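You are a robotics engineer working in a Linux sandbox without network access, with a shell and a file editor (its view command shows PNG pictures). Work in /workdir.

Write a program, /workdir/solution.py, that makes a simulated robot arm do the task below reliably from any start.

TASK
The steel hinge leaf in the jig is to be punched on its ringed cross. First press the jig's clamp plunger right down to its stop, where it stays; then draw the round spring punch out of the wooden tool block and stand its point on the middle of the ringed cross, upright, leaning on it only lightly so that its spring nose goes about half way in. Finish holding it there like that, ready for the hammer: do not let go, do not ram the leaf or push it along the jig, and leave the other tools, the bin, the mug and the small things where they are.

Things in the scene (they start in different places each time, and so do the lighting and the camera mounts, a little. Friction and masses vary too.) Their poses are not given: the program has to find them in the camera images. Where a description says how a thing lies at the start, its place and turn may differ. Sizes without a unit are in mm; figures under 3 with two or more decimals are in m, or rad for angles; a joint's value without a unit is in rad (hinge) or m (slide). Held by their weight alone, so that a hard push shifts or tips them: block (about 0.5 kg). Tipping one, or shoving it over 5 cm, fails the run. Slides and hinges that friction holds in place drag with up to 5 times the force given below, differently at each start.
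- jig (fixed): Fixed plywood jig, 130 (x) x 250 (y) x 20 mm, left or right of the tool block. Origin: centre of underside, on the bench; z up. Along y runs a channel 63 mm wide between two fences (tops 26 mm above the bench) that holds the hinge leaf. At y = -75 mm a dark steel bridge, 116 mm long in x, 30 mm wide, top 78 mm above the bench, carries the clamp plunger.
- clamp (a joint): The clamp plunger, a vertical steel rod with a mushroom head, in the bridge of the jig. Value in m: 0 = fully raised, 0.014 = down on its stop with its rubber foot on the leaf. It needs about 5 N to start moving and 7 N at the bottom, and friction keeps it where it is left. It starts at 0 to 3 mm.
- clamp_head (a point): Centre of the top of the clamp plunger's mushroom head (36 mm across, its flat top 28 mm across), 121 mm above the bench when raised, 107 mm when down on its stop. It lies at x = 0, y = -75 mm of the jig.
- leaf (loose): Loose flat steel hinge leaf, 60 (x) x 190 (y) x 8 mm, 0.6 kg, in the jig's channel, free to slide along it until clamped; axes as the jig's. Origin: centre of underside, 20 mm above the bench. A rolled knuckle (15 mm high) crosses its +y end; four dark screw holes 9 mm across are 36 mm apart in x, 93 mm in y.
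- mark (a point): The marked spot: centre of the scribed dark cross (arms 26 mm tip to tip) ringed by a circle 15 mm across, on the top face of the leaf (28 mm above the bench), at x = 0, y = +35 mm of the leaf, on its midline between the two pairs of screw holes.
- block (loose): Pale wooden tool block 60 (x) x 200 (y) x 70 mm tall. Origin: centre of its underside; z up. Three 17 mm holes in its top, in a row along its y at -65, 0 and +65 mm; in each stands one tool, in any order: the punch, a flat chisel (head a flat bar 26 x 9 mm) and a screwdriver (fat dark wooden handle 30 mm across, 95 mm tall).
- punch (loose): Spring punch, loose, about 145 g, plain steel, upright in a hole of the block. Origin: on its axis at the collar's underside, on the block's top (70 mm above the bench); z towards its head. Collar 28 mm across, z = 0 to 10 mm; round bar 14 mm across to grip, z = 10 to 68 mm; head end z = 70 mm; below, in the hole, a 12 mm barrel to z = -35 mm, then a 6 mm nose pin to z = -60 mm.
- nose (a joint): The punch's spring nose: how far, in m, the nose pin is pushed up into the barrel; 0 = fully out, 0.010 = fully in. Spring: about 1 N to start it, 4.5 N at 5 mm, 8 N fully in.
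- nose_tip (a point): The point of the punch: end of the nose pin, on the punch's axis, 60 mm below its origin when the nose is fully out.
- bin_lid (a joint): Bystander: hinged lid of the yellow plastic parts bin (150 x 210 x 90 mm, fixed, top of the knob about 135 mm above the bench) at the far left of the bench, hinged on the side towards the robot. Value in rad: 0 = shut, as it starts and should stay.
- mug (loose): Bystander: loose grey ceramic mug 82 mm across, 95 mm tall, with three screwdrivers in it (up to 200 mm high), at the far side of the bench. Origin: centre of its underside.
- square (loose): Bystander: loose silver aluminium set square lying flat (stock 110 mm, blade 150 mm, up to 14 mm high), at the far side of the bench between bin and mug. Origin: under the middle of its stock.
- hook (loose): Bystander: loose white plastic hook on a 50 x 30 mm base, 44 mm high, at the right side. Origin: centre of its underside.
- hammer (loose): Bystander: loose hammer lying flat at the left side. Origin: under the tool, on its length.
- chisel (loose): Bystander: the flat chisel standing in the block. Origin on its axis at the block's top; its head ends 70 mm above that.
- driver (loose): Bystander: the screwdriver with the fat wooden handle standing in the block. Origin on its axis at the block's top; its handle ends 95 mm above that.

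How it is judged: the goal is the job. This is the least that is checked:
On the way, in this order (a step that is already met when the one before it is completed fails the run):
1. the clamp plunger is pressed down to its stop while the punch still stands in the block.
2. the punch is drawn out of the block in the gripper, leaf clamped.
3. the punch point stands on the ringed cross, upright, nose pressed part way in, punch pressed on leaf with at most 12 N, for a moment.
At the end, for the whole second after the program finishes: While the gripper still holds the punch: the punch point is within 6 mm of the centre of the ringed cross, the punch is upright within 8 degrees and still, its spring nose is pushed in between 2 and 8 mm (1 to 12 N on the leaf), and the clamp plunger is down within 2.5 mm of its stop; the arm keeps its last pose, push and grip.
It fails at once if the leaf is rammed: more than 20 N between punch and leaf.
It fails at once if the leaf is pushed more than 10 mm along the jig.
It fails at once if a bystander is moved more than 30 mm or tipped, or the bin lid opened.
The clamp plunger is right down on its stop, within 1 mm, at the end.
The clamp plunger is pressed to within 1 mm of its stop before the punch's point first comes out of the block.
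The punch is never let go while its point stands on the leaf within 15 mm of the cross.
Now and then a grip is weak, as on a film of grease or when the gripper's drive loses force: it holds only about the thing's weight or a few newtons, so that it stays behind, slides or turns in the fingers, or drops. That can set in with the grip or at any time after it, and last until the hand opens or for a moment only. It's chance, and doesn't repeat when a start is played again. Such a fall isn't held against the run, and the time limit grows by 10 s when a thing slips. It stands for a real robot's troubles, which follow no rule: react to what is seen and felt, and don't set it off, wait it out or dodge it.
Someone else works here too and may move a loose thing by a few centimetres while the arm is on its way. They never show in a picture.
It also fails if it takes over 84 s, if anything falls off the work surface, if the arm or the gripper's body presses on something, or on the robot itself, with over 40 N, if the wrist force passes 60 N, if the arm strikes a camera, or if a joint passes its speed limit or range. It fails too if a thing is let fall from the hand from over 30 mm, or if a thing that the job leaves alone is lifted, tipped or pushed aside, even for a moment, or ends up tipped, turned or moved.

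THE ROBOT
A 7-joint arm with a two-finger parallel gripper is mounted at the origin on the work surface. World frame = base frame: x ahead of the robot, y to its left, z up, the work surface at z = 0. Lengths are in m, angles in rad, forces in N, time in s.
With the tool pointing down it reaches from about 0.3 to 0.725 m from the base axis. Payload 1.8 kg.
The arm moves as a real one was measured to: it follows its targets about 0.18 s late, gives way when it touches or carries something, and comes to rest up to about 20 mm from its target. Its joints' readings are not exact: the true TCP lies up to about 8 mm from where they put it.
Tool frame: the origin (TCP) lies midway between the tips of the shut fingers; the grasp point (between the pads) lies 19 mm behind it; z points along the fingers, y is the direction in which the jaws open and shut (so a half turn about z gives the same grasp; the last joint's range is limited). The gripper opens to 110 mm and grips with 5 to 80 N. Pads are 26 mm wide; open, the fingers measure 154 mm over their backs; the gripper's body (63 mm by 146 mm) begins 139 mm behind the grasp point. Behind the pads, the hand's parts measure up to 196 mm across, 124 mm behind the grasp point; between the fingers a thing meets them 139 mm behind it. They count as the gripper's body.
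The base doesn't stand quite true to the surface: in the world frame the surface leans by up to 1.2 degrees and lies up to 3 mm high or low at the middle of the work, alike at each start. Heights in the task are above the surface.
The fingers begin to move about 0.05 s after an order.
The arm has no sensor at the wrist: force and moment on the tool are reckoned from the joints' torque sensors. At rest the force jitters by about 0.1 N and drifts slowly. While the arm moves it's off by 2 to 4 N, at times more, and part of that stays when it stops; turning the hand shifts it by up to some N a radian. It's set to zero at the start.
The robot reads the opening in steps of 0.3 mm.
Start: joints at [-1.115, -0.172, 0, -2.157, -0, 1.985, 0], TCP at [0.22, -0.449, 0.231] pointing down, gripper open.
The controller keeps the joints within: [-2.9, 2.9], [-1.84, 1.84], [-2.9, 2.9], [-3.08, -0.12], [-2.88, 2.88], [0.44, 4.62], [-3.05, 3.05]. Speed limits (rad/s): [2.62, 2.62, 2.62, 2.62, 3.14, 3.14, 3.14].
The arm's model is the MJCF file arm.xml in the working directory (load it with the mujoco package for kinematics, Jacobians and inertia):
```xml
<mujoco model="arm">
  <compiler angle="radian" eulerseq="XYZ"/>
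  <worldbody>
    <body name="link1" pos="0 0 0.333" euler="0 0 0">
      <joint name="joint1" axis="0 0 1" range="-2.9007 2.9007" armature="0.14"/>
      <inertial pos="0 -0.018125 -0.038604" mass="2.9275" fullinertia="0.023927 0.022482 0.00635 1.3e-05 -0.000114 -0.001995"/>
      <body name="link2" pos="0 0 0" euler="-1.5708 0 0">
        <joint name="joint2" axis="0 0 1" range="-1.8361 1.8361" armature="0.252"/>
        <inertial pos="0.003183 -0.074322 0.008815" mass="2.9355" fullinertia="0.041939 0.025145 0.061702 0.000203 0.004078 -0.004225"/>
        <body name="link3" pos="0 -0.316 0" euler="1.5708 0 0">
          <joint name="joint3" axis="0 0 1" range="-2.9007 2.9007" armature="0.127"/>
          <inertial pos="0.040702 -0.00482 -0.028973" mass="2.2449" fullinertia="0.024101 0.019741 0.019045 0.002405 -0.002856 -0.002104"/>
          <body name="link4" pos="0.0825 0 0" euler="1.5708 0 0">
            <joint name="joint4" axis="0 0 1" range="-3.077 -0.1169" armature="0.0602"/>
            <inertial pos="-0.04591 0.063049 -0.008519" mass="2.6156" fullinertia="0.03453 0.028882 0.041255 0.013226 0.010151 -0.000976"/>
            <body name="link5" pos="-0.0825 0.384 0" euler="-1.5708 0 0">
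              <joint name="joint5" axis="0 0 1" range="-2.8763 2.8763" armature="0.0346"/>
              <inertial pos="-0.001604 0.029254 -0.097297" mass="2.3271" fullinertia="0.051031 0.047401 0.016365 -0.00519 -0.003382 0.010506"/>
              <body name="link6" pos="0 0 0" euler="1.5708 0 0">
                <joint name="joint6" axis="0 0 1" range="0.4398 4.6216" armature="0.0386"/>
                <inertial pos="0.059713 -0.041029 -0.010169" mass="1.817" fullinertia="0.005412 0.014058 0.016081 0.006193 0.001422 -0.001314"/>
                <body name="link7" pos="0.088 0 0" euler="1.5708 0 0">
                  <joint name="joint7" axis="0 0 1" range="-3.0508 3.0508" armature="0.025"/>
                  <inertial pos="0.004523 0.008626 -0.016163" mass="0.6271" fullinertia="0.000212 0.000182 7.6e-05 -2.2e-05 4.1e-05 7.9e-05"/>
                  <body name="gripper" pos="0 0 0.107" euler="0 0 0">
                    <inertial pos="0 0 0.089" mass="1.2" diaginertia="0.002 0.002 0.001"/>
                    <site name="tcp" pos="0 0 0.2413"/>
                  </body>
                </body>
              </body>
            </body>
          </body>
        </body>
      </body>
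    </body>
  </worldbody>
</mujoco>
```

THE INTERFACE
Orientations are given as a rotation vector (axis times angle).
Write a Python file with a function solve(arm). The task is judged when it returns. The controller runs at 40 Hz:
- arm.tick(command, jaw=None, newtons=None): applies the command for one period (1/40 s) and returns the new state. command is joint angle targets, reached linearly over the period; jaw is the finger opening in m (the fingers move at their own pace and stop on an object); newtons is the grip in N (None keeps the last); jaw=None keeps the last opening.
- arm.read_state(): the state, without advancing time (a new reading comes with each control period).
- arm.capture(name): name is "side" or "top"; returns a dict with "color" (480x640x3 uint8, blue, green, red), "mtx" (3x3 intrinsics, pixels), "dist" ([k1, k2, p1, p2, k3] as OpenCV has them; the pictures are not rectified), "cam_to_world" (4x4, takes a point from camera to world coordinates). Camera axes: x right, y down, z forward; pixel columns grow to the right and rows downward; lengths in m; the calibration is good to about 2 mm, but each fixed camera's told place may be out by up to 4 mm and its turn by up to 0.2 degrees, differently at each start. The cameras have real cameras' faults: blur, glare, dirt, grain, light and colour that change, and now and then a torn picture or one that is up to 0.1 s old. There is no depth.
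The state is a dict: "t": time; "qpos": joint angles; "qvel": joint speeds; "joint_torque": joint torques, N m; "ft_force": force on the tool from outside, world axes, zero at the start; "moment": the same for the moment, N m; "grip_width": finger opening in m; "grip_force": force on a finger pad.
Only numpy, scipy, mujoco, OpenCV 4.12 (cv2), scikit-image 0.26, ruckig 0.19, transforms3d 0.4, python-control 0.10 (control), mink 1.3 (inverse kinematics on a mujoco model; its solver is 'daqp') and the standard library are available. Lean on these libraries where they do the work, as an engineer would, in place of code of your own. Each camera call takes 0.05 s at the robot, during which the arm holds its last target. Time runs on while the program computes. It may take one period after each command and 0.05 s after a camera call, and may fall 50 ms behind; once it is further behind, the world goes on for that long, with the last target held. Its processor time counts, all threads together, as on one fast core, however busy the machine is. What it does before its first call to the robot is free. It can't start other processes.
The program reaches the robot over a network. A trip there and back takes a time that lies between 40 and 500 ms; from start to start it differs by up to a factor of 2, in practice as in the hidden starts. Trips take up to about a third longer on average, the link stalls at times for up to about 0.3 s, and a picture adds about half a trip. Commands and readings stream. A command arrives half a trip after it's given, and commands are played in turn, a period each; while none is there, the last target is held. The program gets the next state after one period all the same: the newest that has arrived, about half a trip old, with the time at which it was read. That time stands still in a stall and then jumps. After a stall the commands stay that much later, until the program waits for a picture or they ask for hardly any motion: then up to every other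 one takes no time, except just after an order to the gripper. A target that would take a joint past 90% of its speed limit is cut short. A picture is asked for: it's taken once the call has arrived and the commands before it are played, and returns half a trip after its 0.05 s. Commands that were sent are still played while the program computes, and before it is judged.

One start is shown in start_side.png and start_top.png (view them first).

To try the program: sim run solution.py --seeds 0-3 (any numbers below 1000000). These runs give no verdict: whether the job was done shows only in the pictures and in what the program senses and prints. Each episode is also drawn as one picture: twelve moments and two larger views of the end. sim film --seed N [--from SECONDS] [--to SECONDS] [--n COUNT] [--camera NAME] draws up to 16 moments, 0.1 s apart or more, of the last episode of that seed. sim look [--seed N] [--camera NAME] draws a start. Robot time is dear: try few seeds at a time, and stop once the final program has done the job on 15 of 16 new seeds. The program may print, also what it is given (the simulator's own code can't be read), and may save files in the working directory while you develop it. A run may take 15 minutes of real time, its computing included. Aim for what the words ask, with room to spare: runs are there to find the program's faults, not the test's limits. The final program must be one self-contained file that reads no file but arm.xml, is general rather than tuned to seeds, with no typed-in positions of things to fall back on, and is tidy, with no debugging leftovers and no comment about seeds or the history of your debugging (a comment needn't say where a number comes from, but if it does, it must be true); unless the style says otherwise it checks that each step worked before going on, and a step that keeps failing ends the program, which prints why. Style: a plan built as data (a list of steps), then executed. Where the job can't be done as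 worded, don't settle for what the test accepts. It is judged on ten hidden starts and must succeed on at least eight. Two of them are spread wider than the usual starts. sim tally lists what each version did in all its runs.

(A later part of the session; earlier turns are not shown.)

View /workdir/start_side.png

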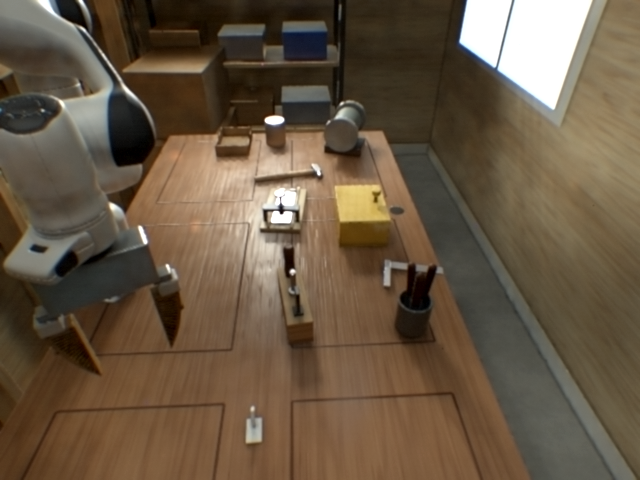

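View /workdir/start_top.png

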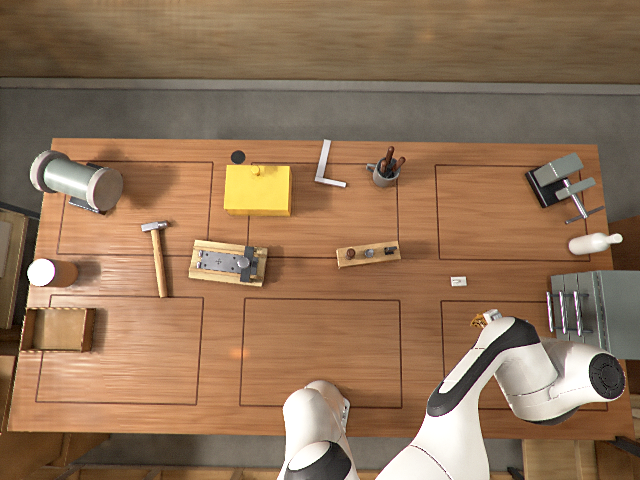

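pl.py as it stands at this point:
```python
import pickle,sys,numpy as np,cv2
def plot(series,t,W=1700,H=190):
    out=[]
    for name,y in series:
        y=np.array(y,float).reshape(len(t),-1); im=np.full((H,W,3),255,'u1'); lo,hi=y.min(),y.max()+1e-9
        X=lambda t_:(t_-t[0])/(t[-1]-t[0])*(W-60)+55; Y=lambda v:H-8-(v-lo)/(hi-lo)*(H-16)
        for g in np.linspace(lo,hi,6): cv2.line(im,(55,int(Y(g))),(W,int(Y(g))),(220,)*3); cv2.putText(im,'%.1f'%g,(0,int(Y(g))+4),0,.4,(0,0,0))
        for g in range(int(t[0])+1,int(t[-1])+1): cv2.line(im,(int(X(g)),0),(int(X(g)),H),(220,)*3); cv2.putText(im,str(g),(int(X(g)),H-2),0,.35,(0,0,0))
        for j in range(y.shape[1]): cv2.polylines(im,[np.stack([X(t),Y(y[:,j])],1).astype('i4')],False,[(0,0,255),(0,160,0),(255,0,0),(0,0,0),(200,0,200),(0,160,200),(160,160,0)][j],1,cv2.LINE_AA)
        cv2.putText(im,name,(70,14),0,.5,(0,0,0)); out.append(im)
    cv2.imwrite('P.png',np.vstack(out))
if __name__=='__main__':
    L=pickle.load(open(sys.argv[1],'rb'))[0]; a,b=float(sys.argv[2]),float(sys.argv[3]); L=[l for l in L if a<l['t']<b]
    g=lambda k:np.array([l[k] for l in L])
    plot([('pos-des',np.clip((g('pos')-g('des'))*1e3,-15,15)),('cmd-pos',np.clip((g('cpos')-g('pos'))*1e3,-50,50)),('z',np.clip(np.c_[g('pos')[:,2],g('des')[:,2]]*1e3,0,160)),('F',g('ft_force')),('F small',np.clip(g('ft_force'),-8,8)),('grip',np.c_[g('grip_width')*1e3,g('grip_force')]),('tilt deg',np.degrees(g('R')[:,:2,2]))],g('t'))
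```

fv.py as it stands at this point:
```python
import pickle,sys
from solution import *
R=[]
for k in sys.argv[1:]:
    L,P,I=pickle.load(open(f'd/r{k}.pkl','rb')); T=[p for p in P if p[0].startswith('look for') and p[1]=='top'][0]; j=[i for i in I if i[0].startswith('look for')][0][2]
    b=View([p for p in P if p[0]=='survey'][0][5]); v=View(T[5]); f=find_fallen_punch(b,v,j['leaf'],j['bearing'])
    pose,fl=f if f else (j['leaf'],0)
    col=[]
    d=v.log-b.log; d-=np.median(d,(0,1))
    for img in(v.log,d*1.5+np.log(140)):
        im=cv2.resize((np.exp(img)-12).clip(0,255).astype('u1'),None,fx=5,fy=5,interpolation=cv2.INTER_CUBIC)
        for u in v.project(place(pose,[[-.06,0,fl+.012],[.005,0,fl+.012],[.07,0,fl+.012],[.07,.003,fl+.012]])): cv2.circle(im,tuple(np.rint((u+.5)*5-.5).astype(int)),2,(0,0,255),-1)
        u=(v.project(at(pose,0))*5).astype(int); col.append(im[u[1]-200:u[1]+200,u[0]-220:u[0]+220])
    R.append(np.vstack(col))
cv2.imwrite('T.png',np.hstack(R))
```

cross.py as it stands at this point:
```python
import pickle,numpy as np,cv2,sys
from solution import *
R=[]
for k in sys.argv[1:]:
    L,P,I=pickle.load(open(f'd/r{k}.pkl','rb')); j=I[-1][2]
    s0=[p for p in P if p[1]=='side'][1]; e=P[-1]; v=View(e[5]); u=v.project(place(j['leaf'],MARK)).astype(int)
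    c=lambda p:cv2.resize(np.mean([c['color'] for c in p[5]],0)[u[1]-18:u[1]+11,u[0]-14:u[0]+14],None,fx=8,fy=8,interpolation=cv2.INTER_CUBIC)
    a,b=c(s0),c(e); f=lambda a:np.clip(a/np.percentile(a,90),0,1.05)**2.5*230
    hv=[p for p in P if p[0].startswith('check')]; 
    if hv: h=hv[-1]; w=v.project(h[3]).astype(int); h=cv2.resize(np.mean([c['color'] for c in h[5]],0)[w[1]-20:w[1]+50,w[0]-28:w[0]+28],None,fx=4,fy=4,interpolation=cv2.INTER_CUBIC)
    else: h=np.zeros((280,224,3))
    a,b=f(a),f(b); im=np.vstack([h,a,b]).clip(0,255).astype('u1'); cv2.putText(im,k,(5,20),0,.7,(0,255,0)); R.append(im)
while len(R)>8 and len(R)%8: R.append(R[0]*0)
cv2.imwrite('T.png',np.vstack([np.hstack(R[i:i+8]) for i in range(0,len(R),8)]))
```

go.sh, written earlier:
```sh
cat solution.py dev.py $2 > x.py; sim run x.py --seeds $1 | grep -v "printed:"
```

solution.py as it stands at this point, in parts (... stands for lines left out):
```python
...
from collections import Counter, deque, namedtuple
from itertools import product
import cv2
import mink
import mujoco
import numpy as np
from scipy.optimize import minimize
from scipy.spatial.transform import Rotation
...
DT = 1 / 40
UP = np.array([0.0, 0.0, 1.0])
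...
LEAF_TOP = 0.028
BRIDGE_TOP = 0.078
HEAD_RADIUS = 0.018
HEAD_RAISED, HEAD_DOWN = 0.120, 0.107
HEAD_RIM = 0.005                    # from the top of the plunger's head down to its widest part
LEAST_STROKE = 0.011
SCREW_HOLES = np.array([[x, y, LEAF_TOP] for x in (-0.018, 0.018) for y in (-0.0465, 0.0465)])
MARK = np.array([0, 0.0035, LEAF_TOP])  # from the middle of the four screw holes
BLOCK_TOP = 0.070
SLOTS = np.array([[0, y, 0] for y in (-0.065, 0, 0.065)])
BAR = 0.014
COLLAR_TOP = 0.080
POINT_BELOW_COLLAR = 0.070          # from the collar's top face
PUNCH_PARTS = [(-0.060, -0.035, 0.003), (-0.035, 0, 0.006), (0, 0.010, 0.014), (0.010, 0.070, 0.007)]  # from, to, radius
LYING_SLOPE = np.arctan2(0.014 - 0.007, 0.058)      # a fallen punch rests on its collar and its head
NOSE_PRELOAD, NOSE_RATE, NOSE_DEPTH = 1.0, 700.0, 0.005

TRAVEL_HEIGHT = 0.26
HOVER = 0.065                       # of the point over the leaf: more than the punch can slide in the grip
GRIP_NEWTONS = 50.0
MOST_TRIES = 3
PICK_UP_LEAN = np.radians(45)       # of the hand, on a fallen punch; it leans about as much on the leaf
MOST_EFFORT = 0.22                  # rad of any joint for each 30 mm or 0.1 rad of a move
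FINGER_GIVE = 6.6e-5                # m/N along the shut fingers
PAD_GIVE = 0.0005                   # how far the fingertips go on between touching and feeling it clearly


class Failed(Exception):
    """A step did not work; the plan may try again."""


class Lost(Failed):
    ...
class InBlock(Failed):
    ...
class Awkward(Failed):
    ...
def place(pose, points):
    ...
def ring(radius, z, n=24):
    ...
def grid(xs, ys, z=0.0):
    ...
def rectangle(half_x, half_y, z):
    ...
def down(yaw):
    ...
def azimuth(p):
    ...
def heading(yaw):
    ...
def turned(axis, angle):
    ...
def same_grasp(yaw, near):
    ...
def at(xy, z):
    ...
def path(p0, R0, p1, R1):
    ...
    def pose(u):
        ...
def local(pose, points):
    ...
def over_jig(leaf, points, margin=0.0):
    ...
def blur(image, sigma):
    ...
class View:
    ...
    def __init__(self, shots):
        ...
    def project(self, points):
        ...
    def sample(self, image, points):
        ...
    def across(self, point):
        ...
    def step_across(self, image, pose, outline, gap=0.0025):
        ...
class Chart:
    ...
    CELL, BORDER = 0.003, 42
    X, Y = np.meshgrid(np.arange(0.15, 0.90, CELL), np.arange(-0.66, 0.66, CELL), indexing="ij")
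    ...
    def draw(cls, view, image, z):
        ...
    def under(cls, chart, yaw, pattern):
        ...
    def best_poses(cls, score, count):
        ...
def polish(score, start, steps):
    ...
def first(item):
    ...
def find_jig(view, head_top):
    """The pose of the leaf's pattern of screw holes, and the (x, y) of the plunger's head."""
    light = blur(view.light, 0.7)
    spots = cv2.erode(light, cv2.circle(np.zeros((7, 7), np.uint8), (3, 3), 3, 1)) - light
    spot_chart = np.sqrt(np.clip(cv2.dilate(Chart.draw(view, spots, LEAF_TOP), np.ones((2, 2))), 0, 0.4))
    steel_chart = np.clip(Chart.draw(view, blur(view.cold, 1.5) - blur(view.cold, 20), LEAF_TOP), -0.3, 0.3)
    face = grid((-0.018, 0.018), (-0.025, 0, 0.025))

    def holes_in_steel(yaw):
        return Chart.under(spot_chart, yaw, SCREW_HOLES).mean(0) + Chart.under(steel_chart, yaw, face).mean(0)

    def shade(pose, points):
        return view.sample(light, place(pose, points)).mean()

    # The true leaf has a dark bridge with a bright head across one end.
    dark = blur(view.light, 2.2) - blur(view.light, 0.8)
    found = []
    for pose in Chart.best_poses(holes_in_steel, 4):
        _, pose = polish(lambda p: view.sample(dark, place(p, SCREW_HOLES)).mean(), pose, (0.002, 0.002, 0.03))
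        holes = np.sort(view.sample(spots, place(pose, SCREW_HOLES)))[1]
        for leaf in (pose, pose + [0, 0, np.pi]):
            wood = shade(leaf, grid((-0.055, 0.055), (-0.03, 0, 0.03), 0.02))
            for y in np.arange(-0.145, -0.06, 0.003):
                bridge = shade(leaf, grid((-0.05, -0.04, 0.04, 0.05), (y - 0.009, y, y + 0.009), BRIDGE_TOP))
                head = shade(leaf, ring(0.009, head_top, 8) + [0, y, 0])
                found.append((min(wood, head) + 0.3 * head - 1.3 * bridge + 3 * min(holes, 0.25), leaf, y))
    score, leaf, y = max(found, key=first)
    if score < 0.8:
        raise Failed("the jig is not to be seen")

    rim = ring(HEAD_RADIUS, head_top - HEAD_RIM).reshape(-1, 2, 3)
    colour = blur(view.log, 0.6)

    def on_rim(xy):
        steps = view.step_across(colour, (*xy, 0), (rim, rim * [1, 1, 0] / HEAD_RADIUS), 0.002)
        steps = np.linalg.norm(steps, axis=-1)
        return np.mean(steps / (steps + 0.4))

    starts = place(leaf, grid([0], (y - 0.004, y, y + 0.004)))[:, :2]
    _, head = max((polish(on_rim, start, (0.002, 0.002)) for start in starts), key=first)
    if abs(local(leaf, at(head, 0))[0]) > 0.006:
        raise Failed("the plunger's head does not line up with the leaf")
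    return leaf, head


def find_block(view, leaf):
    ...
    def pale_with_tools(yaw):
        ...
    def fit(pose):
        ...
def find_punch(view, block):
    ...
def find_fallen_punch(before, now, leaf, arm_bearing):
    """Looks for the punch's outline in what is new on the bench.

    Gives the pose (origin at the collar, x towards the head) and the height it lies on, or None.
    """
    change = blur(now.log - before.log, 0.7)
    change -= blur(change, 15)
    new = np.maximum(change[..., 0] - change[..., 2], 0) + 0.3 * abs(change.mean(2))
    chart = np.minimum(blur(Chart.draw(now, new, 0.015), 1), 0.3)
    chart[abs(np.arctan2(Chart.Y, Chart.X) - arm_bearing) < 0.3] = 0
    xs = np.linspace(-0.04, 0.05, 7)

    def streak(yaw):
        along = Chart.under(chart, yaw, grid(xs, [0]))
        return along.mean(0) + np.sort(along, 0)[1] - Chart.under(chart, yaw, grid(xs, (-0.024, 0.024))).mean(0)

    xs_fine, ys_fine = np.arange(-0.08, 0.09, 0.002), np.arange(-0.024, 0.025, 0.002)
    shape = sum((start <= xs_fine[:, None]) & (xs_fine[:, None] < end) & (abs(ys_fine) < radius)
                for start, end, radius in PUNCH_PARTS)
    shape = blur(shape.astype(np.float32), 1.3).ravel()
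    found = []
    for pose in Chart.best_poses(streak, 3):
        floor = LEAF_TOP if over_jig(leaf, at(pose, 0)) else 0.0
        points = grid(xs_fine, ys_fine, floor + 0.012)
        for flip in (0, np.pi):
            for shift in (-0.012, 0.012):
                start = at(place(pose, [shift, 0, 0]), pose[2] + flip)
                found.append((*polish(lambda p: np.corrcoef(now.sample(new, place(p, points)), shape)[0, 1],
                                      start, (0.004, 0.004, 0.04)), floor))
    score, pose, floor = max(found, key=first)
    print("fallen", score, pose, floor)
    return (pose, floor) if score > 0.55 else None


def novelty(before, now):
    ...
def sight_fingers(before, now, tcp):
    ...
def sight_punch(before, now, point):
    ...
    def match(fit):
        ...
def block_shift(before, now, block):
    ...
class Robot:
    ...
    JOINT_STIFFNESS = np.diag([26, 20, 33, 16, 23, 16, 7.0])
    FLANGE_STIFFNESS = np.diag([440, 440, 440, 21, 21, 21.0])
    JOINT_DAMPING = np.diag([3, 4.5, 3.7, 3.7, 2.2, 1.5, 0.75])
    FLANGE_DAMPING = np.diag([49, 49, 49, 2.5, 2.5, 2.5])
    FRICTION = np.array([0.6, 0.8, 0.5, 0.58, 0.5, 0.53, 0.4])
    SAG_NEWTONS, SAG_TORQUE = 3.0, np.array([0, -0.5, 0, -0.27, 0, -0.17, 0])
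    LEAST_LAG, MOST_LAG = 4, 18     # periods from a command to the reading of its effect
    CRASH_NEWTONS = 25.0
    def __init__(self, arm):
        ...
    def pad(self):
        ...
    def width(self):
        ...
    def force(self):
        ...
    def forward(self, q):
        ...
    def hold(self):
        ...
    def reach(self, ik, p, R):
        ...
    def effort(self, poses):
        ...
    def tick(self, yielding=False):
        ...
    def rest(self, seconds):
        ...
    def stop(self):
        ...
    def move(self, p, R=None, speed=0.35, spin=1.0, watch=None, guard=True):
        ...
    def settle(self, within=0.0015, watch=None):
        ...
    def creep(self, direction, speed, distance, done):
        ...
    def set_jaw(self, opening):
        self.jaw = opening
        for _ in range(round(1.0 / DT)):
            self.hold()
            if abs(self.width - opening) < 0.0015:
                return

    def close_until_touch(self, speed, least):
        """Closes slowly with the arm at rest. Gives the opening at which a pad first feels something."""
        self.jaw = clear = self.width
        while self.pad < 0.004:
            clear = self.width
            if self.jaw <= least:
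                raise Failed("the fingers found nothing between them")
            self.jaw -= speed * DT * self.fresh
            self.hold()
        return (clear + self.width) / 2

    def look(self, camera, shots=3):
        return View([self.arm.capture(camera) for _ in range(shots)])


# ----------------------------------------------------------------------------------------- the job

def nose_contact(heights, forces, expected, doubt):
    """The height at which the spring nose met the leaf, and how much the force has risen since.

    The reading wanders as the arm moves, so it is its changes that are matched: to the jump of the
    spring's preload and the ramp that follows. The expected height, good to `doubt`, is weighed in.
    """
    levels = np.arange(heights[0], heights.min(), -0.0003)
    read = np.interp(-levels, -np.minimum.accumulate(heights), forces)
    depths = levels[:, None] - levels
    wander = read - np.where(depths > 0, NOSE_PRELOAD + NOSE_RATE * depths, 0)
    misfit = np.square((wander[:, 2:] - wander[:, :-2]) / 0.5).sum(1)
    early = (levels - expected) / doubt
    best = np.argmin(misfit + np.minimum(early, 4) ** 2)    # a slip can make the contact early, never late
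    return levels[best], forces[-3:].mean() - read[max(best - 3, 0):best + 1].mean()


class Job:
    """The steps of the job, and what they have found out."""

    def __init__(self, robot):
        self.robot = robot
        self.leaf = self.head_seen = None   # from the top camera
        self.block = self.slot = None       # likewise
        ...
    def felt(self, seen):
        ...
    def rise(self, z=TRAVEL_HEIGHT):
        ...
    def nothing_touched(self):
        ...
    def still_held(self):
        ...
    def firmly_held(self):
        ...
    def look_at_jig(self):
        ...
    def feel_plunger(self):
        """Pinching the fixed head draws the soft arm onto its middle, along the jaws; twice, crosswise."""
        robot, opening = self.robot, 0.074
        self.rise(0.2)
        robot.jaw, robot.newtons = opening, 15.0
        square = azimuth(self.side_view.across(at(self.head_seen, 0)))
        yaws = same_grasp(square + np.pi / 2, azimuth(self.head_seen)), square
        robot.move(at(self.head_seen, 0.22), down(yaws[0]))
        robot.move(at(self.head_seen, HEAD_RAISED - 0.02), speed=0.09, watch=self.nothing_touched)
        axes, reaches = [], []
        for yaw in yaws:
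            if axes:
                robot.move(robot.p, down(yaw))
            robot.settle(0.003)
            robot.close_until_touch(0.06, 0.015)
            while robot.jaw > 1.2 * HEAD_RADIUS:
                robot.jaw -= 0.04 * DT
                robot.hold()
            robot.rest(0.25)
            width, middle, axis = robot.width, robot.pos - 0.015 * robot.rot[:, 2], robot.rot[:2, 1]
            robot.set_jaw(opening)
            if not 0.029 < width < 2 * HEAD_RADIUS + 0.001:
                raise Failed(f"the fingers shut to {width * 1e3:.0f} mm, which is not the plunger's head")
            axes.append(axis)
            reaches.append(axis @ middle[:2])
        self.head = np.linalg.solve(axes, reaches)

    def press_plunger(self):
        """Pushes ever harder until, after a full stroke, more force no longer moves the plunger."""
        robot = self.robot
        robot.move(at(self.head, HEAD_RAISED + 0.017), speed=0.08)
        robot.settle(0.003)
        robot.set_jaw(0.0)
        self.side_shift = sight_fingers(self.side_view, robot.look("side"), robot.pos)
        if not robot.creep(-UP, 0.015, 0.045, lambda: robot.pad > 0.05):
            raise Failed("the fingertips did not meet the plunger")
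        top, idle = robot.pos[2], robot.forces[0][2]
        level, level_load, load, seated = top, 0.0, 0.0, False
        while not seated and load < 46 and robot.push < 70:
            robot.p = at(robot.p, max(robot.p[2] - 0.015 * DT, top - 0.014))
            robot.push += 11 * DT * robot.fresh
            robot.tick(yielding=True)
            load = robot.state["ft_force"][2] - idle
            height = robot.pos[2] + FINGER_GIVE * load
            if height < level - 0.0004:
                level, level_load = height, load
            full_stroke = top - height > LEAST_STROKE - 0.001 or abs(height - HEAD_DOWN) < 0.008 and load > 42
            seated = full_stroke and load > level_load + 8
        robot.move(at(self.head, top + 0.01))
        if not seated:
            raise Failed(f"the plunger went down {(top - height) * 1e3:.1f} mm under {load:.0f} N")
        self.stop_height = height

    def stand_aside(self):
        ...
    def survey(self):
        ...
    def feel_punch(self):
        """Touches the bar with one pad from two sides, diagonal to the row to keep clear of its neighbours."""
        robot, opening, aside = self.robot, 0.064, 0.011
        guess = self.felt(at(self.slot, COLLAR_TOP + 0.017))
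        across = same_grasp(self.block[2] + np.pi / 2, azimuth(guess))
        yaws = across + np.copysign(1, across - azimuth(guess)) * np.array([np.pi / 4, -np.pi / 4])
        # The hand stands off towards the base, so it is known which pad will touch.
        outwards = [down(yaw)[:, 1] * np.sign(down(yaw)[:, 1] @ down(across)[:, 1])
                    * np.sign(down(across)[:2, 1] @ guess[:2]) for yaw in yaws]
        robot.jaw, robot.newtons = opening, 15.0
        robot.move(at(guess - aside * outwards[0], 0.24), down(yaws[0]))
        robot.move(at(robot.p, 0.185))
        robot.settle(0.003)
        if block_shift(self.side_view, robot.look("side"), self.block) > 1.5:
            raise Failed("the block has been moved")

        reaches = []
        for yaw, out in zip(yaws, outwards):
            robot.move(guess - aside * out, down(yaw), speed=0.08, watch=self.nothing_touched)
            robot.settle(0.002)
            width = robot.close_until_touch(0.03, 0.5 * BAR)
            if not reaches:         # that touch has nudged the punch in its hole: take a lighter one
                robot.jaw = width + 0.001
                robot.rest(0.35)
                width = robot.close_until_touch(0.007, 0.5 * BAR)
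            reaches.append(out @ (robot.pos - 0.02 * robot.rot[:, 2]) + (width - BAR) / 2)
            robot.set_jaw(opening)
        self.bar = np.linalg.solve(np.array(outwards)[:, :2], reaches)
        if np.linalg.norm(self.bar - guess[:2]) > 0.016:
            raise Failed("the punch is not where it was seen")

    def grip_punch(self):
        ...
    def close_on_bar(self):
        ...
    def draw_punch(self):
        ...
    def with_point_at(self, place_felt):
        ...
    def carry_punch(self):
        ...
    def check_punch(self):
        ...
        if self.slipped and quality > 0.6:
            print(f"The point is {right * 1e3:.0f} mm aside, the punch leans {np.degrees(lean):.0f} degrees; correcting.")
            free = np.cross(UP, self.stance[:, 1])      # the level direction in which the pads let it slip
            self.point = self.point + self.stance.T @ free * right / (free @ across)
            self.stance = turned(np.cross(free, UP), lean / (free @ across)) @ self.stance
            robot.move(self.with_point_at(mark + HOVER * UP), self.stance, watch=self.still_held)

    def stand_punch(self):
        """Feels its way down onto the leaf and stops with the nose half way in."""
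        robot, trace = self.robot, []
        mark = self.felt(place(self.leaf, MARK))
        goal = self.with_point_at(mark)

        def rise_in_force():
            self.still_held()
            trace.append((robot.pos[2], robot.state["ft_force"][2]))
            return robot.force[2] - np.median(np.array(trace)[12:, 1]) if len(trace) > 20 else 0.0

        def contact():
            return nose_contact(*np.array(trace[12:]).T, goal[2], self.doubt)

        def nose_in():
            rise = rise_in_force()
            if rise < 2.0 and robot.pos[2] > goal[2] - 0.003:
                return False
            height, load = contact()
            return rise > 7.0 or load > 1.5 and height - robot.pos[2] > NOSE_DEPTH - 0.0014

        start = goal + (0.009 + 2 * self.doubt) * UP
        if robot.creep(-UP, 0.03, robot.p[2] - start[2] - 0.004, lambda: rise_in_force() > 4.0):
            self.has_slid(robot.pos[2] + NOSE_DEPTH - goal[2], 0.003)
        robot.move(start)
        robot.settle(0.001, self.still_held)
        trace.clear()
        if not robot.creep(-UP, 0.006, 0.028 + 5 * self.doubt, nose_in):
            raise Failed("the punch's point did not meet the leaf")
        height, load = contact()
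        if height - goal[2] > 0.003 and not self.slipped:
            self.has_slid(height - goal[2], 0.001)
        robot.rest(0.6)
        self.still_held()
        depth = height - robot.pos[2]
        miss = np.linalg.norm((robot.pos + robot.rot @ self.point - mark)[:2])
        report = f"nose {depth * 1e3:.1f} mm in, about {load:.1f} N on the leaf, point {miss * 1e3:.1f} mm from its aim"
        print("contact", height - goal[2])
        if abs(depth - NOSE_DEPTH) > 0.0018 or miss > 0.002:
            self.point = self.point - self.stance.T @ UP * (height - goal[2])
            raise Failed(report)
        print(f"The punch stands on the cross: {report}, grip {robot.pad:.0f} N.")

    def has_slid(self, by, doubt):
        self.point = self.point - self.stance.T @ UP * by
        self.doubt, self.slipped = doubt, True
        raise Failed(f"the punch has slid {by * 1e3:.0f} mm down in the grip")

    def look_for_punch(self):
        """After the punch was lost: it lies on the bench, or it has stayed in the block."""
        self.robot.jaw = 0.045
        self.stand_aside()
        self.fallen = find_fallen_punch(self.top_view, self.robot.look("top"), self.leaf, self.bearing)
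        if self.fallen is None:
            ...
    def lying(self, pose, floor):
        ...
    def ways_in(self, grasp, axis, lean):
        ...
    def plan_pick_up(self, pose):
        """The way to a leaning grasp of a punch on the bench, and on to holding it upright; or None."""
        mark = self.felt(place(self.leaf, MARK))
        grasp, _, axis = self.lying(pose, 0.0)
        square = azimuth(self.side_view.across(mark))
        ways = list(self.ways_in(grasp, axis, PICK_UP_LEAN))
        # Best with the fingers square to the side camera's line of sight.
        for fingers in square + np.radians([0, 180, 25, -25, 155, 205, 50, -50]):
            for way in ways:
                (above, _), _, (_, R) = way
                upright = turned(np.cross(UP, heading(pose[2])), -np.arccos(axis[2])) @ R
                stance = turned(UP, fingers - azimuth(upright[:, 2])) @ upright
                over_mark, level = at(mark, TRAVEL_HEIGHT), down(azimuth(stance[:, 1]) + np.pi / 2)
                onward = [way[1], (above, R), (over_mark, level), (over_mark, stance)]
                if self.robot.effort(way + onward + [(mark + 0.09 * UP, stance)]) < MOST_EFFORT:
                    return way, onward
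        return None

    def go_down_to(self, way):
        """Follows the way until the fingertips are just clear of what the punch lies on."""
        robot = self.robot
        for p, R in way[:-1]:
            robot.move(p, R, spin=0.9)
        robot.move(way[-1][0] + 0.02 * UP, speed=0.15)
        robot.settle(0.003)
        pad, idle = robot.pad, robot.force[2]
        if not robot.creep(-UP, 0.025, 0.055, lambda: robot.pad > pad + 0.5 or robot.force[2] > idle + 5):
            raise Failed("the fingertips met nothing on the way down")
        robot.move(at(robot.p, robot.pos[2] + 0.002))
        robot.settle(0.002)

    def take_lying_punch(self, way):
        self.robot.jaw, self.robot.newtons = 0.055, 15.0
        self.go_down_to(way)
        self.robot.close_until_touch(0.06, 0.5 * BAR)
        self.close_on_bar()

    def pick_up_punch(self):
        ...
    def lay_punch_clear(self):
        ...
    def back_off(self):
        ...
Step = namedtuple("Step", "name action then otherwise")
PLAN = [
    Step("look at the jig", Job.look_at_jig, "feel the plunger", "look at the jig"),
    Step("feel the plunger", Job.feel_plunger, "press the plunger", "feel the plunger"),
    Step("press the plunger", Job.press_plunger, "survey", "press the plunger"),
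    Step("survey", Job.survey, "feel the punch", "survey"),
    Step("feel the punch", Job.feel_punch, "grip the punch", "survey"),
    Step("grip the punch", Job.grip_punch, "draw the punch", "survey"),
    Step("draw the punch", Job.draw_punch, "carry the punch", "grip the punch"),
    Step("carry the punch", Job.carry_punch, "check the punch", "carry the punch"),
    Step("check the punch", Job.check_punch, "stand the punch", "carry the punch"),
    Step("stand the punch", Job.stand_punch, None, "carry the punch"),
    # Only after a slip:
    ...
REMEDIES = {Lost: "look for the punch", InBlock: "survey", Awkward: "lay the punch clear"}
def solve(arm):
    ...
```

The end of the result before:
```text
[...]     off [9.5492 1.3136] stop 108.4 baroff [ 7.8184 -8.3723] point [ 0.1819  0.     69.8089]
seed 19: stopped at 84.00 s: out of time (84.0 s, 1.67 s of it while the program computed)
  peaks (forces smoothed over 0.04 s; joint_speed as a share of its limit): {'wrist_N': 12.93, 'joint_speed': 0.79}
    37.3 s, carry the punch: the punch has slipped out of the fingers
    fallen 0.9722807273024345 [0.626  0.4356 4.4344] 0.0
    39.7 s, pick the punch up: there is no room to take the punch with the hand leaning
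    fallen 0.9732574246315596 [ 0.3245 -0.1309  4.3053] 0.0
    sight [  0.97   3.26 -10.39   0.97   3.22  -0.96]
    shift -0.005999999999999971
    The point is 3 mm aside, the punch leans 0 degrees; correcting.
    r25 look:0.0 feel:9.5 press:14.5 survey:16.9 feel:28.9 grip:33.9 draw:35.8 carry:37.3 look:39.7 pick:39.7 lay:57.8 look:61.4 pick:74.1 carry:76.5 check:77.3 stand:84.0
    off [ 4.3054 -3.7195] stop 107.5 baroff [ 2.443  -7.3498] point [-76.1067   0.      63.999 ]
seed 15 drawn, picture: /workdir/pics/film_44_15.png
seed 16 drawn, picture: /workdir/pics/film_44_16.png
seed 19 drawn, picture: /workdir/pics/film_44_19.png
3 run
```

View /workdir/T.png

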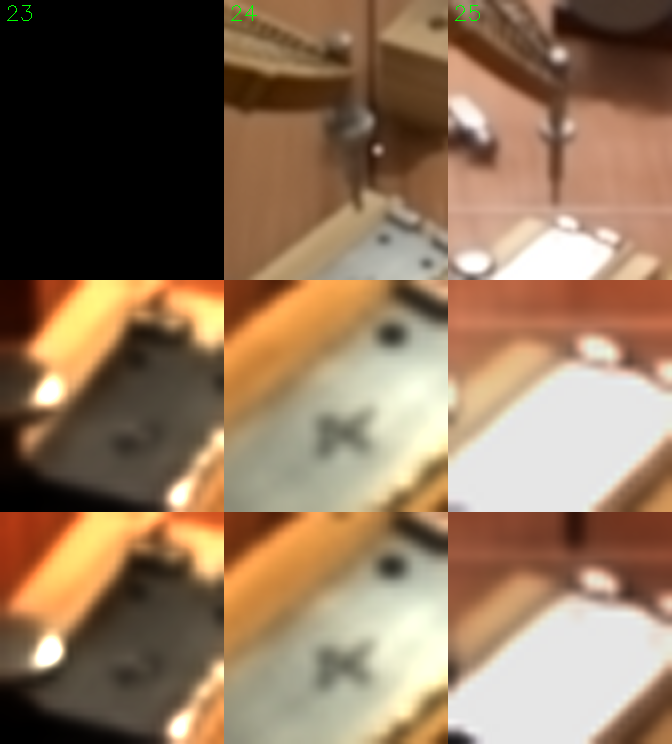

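```bash
cd /workdir; python - <<'E'
import pickle,numpy as np
from pl import plot
out=[]
for k,a in((23,38),(24,39),(24,60),(25,39.5),(25,62)):
    L,P,I=pickle.load(open(f'd/r{k}.pkl','rb')); S=[l for l in L if l['t']>a][:720]; g=lambda k:np.array([l[k] for l in S])
    out+=[(f'{k} {a} z, width',np.c_[np.clip(g('pos')[:,2]*1e3,0,170),np.clip(g('des')[:,2]*1e3,0,170),g('grip_width')*1e3]),('Fz pad',np.c_[g('ft_force')[:,2],np.clip(g('grip_force'),0,8)])]
plot(out,np.arange(720)/40,H=150)
E
python fv.py 23 24 25 >/dev/null
```

View /workdir/P.png

View /workdir/T.png

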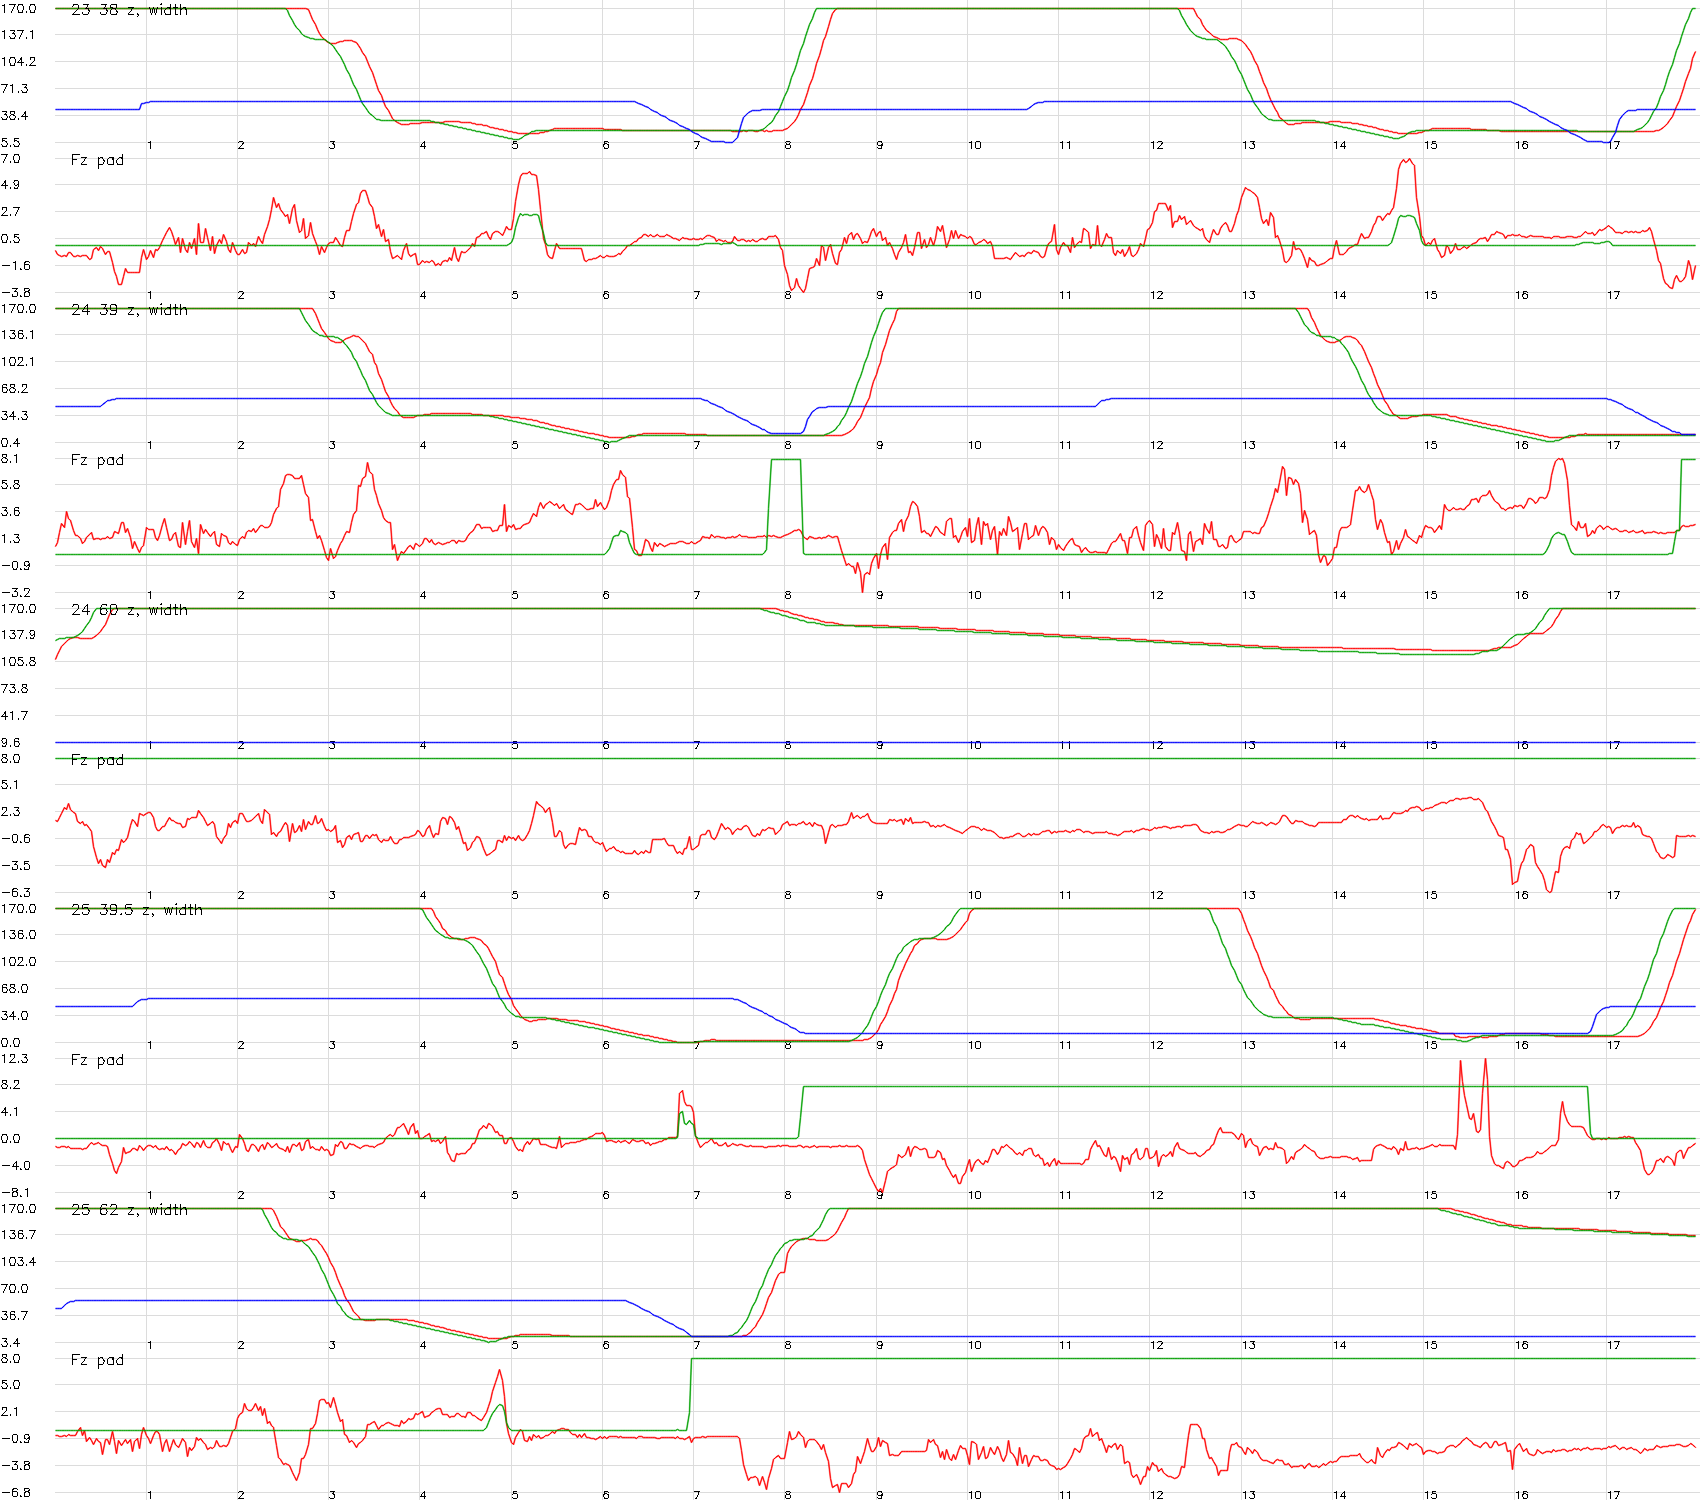

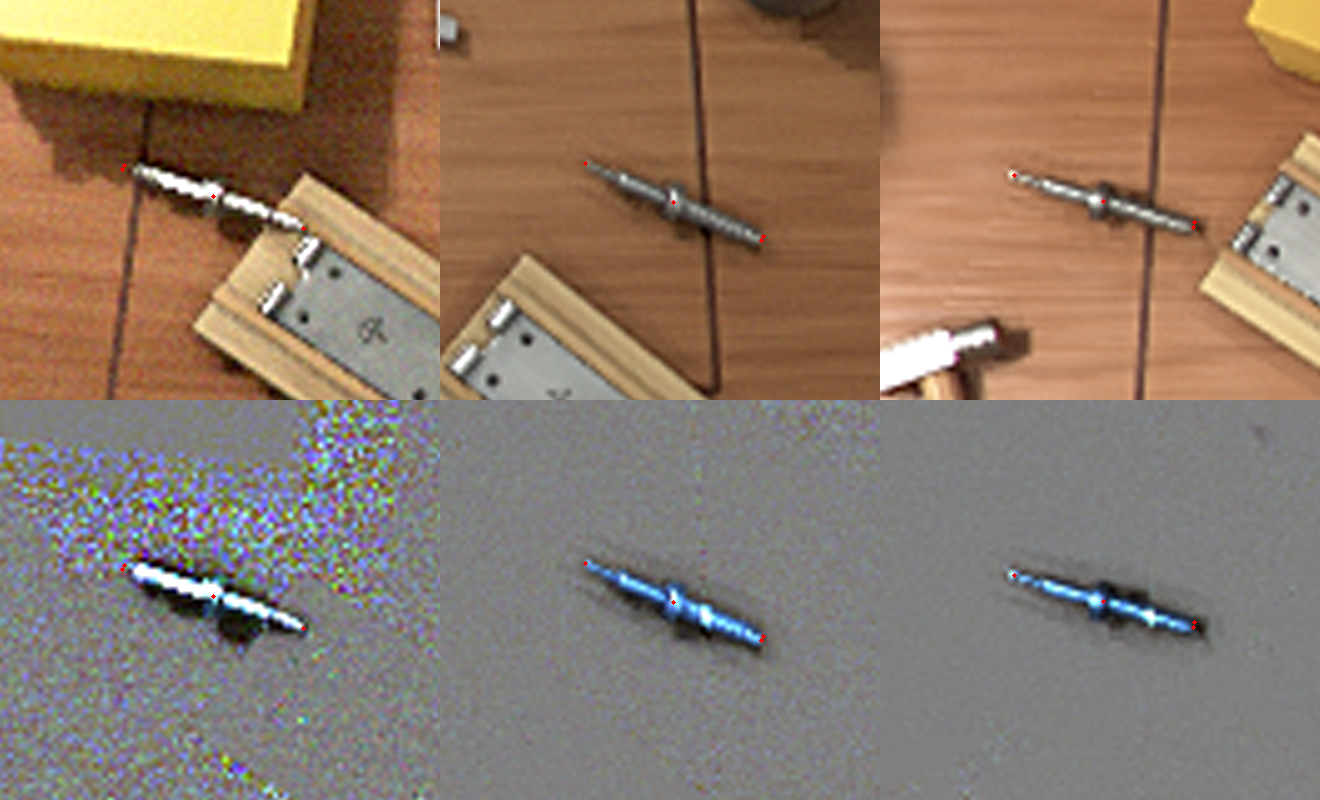

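```bash
cd /workdir; python - <<'E'
exec(open('ed.py').read())
between("    def close_until_touch","    def look(",'''    def close_until_touch(self, speed):
        """Closes slowly with the arm at rest. Gives the opening at which a pad first feels something."""
        self.jaw = clear = self.width
        for _ in range(round((self.width / speed + 2) / DT)):
            if self.pad > 0.004:
                return (clear + self.width) / 2
            clear = self.width
            if clear < 0.5 * BAR:
                break
            self.jaw = max(self.jaw - speed * DT * self.fresh, 0.0)
            self.hold()
        raise Failed("the fingers found nothing between them")

''')
s=s.replace("close_until_touch(0.06, 0.015)","close_until_touch(0.06)").replace(", 0.5 * BAR)\n",")\n")
between("def nose_contact","class Job:",'''def nose_force(travel, give):
    """The force on the leaf when the hand has gone this far past contact, in a grip of this give (m/N)."""
    return np.clip(travel / give, 0, np.maximum(NOSE_PRELOAD + NOSE_RATE * travel, 0) / (1 + NOSE_RATE * give))


def nose_contact(heights, forces, expected, doubt, give):
    """The height at which the spring nose met the leaf, and how much the force has risen since.

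    The reading wanders as the arm moves, so it is its changes that are matched: to the jump of the
    spring's preload and the ramp that follows. The expected height, good to `doubt`, is weighed in.
    """
    levels = np.arange(heights[0], heights.min() - 0.001, -0.0003)
    read = np.interp(-levels, -np.minimum.accumulate(heights), forces)
    wander = read - nose_force(levels[:, None] - np.maximum(levels, heights.min()), give)
    misfit = np.square((wander[:, 2:] - wander[:, :-2]) / 0.5).sum(1)
    early = (levels - expected) / doubt
    best = np.argmin(misfit + np.minimum(early, 4) ** 2)    # a slip can make the contact early, never late
    return levels[best], forces[-3:].mean() - read[max(best - 3, 0):best + 1].mean()


''')
between("    def stand_punch","    def has_slid",'''    def stand_punch(self):
        """Feels its way down onto the leaf and stops with the nose half way in."""
        robot, trace = self.robot, []
        mark = self.felt(place(self.leaf, MARK))
        goal = self.with_point_at(mark)
        give = FINGER_GIVE + FINGER_FLEX * (1 - self.stance[2, 2] ** 2)

        def rise_in_force():
            self.still_held()
            aside = np.linalg.norm((robot.pos + robot.rot @ self.point - mark)[:2])
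            trace.append((robot.pos[2], robot.state["ft_force"][2], aside))
            return robot.force[2] - np.median(np.array(trace)[12:, 1]) if len(trace) > 20 else 0.0

        def contact():
            heights, forces, asides = np.array(trace[12:]).T
            height, load = nose_contact(heights, forces, goal[2], self.doubt, give)
            return height, load, asides[np.abs(heights - height).argmin()]

        def depth_past(height):
            return (nose_force(height - robot.pos[2], give) - NOSE_PRELOAD) / NOSE_RATE

        def nose_in():
            rise = rise_in_force()
            if len(trace) <= 20 or rise < 2.0 and robot.pos[2] > goal[2] - 0.003:
                return False
            height, load, _ = contact()
            return rise > 7.0 or load > 1.5 and depth_past(height) > NOSE_DEPTH - 0.0012   # it runs on a little

        start = goal + (0.009 + self.doubt) * UP
        if robot.creep(-UP, 0.03, robot.p[2] - start[2] - 0.004, lambda: rise_in_force() > 4.0):
            self.has_slid(robot.pos[2] + NOSE_DEPTH - goal[2], 0.003)
        robot.move(start)
        robot.settle(0.001, self.still_held)
        trace.clear()
        if not robot.creep(-UP, 0.006, 0.028 + 5 * self.doubt, nose_in):
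            raise Failed("the punch's point did not meet the leaf")
        height, load, aside = contact()
        if height - goal[2] > 0.003 and not self.slipped:
            self.has_slid(height - goal[2], 0.001)
        robot.rest(0.6)
        self.still_held()
        depth = depth_past(height)
        print("contact", height - goal[2], load)
        report = f"nose {depth * 1e3:.1f} mm in, point {aside * 1e3:.1f} mm from its aim, grip {robot.pad:.0f} N"
        if abs(depth - NOSE_DEPTH) > 0.002 or aside > 0.002:
            raise Failed(report)
        print(f"The punch stands on the cross: {report}.")

''')
rep("FINGER_GIVE = 6.6e-5                # m/N along the shut fingers\n","FINGER_GIVE = 6.6e-5                # m/N along the fingers\nFINGER_FLEX = 1.8e-3                # m/N across them, with the punch held crosswise\n")
rep("self.robot.jaw, self.robot.newtons = 0.055, 15.0","self.robot.jaw, self.robot.newtons = 0.05 if self.fallen[1] else 0.036, 15.0")
rep("        self.go_down_to(way)\n        self.robot.close_until_touch(0.06)\n","        self.go_down_to(way)\n        self.robot.close_until_touch(0.06)\n")
rep("        robot.settle(0.003)\n        pad, idle = robot.pad, robot.force[2]","        robot.settle(0.005)\n        pad, idle = robot.pad, robot.force[2]")
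rep("robot.force[2] > idle + 5","robot.force[2] > idle + 7")
rep("        robot.move(at(robot.p, robot.pos[2] + 0.002))\n        robot.settle(0.002)","        robot.move(at(robot.p, robot.pos[2] + 0.002))\n        robot.settle(0.003)")
rep("onward = [way[1], (above, R), (over_mark, level)","onward = [way[1], (over_mark, level)") if False else None
rep("    found = []\n    for pose in Chart.best_poses(streak, 3):","    found = []\n    for pose in Chart.best_poses(streak, 2):")
save()
E
grep -n "close_until_touch" solution.py; sh go.sh 15,20,21 inj.py; python cross.py 26 27 28
```

View /workdir/T.png

```text
582:    def close_until_touch(self, speed):
683:            robot.close_until_touch(0.06)
758:            width = robot.close_until_touch(0.03)
762:                width = robot.close_until_touch(0.007)
966:        self.robot.close_until_touch(0.06)
seed 15: ran (82.84 s, 1.46 s of it while the program computed)
  peaks (forces smoothed over 0.04 s; joint_speed as a share of its limit): {'wrist_N': 13.65, 'joint_speed': 0.81}
    34.8 s, carry the punch: the punch has slipped out of the fingers
    fallen 0.9781615188560341 [ 0.5556 -0.2829  3.508 ] 0.0
    37.6 s, pick the punch up: there is no room to take the punch with the hand leaning
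    fallen 0.9628679047046202 [0.3478 0.0018 4.704 ] 0.0
    sight [ 0.82 10.54  3.65  0.83 10.31 -1.72]
    shift -0.001999999999999967
    The point is 11 mm aside, the punch leans 0 degrees; correcting.
    contact -0.007839207805265397 6.722767736581112
    The punch stands on the cross: nose 4.8 mm in, point 0.5 mm from its aim, grip 50 N.
    r28 look:0.0 feel:8.9 press:13.4 survey:15.4 feel:26.8 grip:31.4 draw:33.4 carry:34.8 look:37.6 pick:37.6 lay:53.2 look:56.0 pick:69.1 carry:70.8 check:71.7 stand:81.1
    off [ 3.3698 -3.4391] stop 110.9 baroff [ 6.1656 -0.4686] point [-74.9959   0.      67.7237]
seed 20: stopped at 84.00 s: out of time (84.0 s, 1.49 s of it while the program computed)
  peaks (forces smoothed over 0.04 s; joint_speed as a share of its limit): {'wrist_N': 24.65, 'joint_speed': 0.84}
    39.0 s, carry the punch: the punch has slipped out of the fingers
    fallen 0.9479361043506358 [ 0.4368  0.2921 -0.2119] 0.0
    42.0 s, pick the punch up: there is no room to take the punch with the hand leaning
    fallen 0.9543443828315613 [0.3209 0.1347 1.9363] 0.0
    sight [ 0.94  5.46 -7.35  0.94  5.37 -1.02]
    shift -0.003999999999999969
    The point is 5 mm aside, the punch leans 0 degrees; correcting.
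    r27 look:0.0 feel:9.5 press:16.0 survey:18.4 feel:30.7 grip:35.6 draw:37.5 carry:39.0 look:42.0 pick:42.0 lay:58.1 look:60.8 pick:74.4 carry:76.7 check:77.6 stand:84.0
    off [ 5.5216 -0.7382] stop 108.8 baroff [  2.8811 -10.2099] point [-76.1552   0.      65.0292]
seed 21: ran (45.94 s, 1.85 s of it while the program computed)
  peaks (forces smoothed over 0.04 s; joint_speed as a share of its limit): {'wrist_N': 20.34, 'joint_speed': 0.62}
    35.1 s, carry the punch: the punch has slipped out of the fingers
    fallen 0.9579380526281729 [ 0.7154 -0.2601  4.696 ] 0.0
    37.5 s, pick the punch up: there is no room to take the punch with the hand leaning
    38.8 s, lay the punch clear: the fallen punch lies where the hand cannot take it
    fallen 0.9554854059867234 [ 0.7154 -0.2598 -1.5874] 0.0
    40.2 s, pick the punch up: there is no room to take the punch with the hand leaning
    41.5 s, lay the punch clear: the fallen punch lies where the hand cannot take it
    fallen 0.955518467203343 [ 0.7154 -0.2598  4.6933] 0.0
    42.9 s, pick the punch up: there is no room to take the punch with the hand leaning
    Giving up: 'pick the punch up' has failed 3 times.
    r26 look:0.0 feel:8.6 press:14.4 survey:16.7 feel:28.4 grip:31.9 draw:33.8 carry:35.1 look:37.5 pick:37.5 lay:38.8 look:40.2 pick:40.2 lay:41.5 look:42.9 pick:42.9
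    off [-0.9041 -8.2273] stop 110.5 baroff [ 0.3916 -4.0343] point [-0.5173  0.     70.8119]
seed 15 drawn, picture: /workdir/pics/film_47_15.png
seed 20 drawn, picture: /workdir/pics/film_47_20.png
seed 21 drawn, picture: /workdir/pics/film_47_21.png
3 run
```

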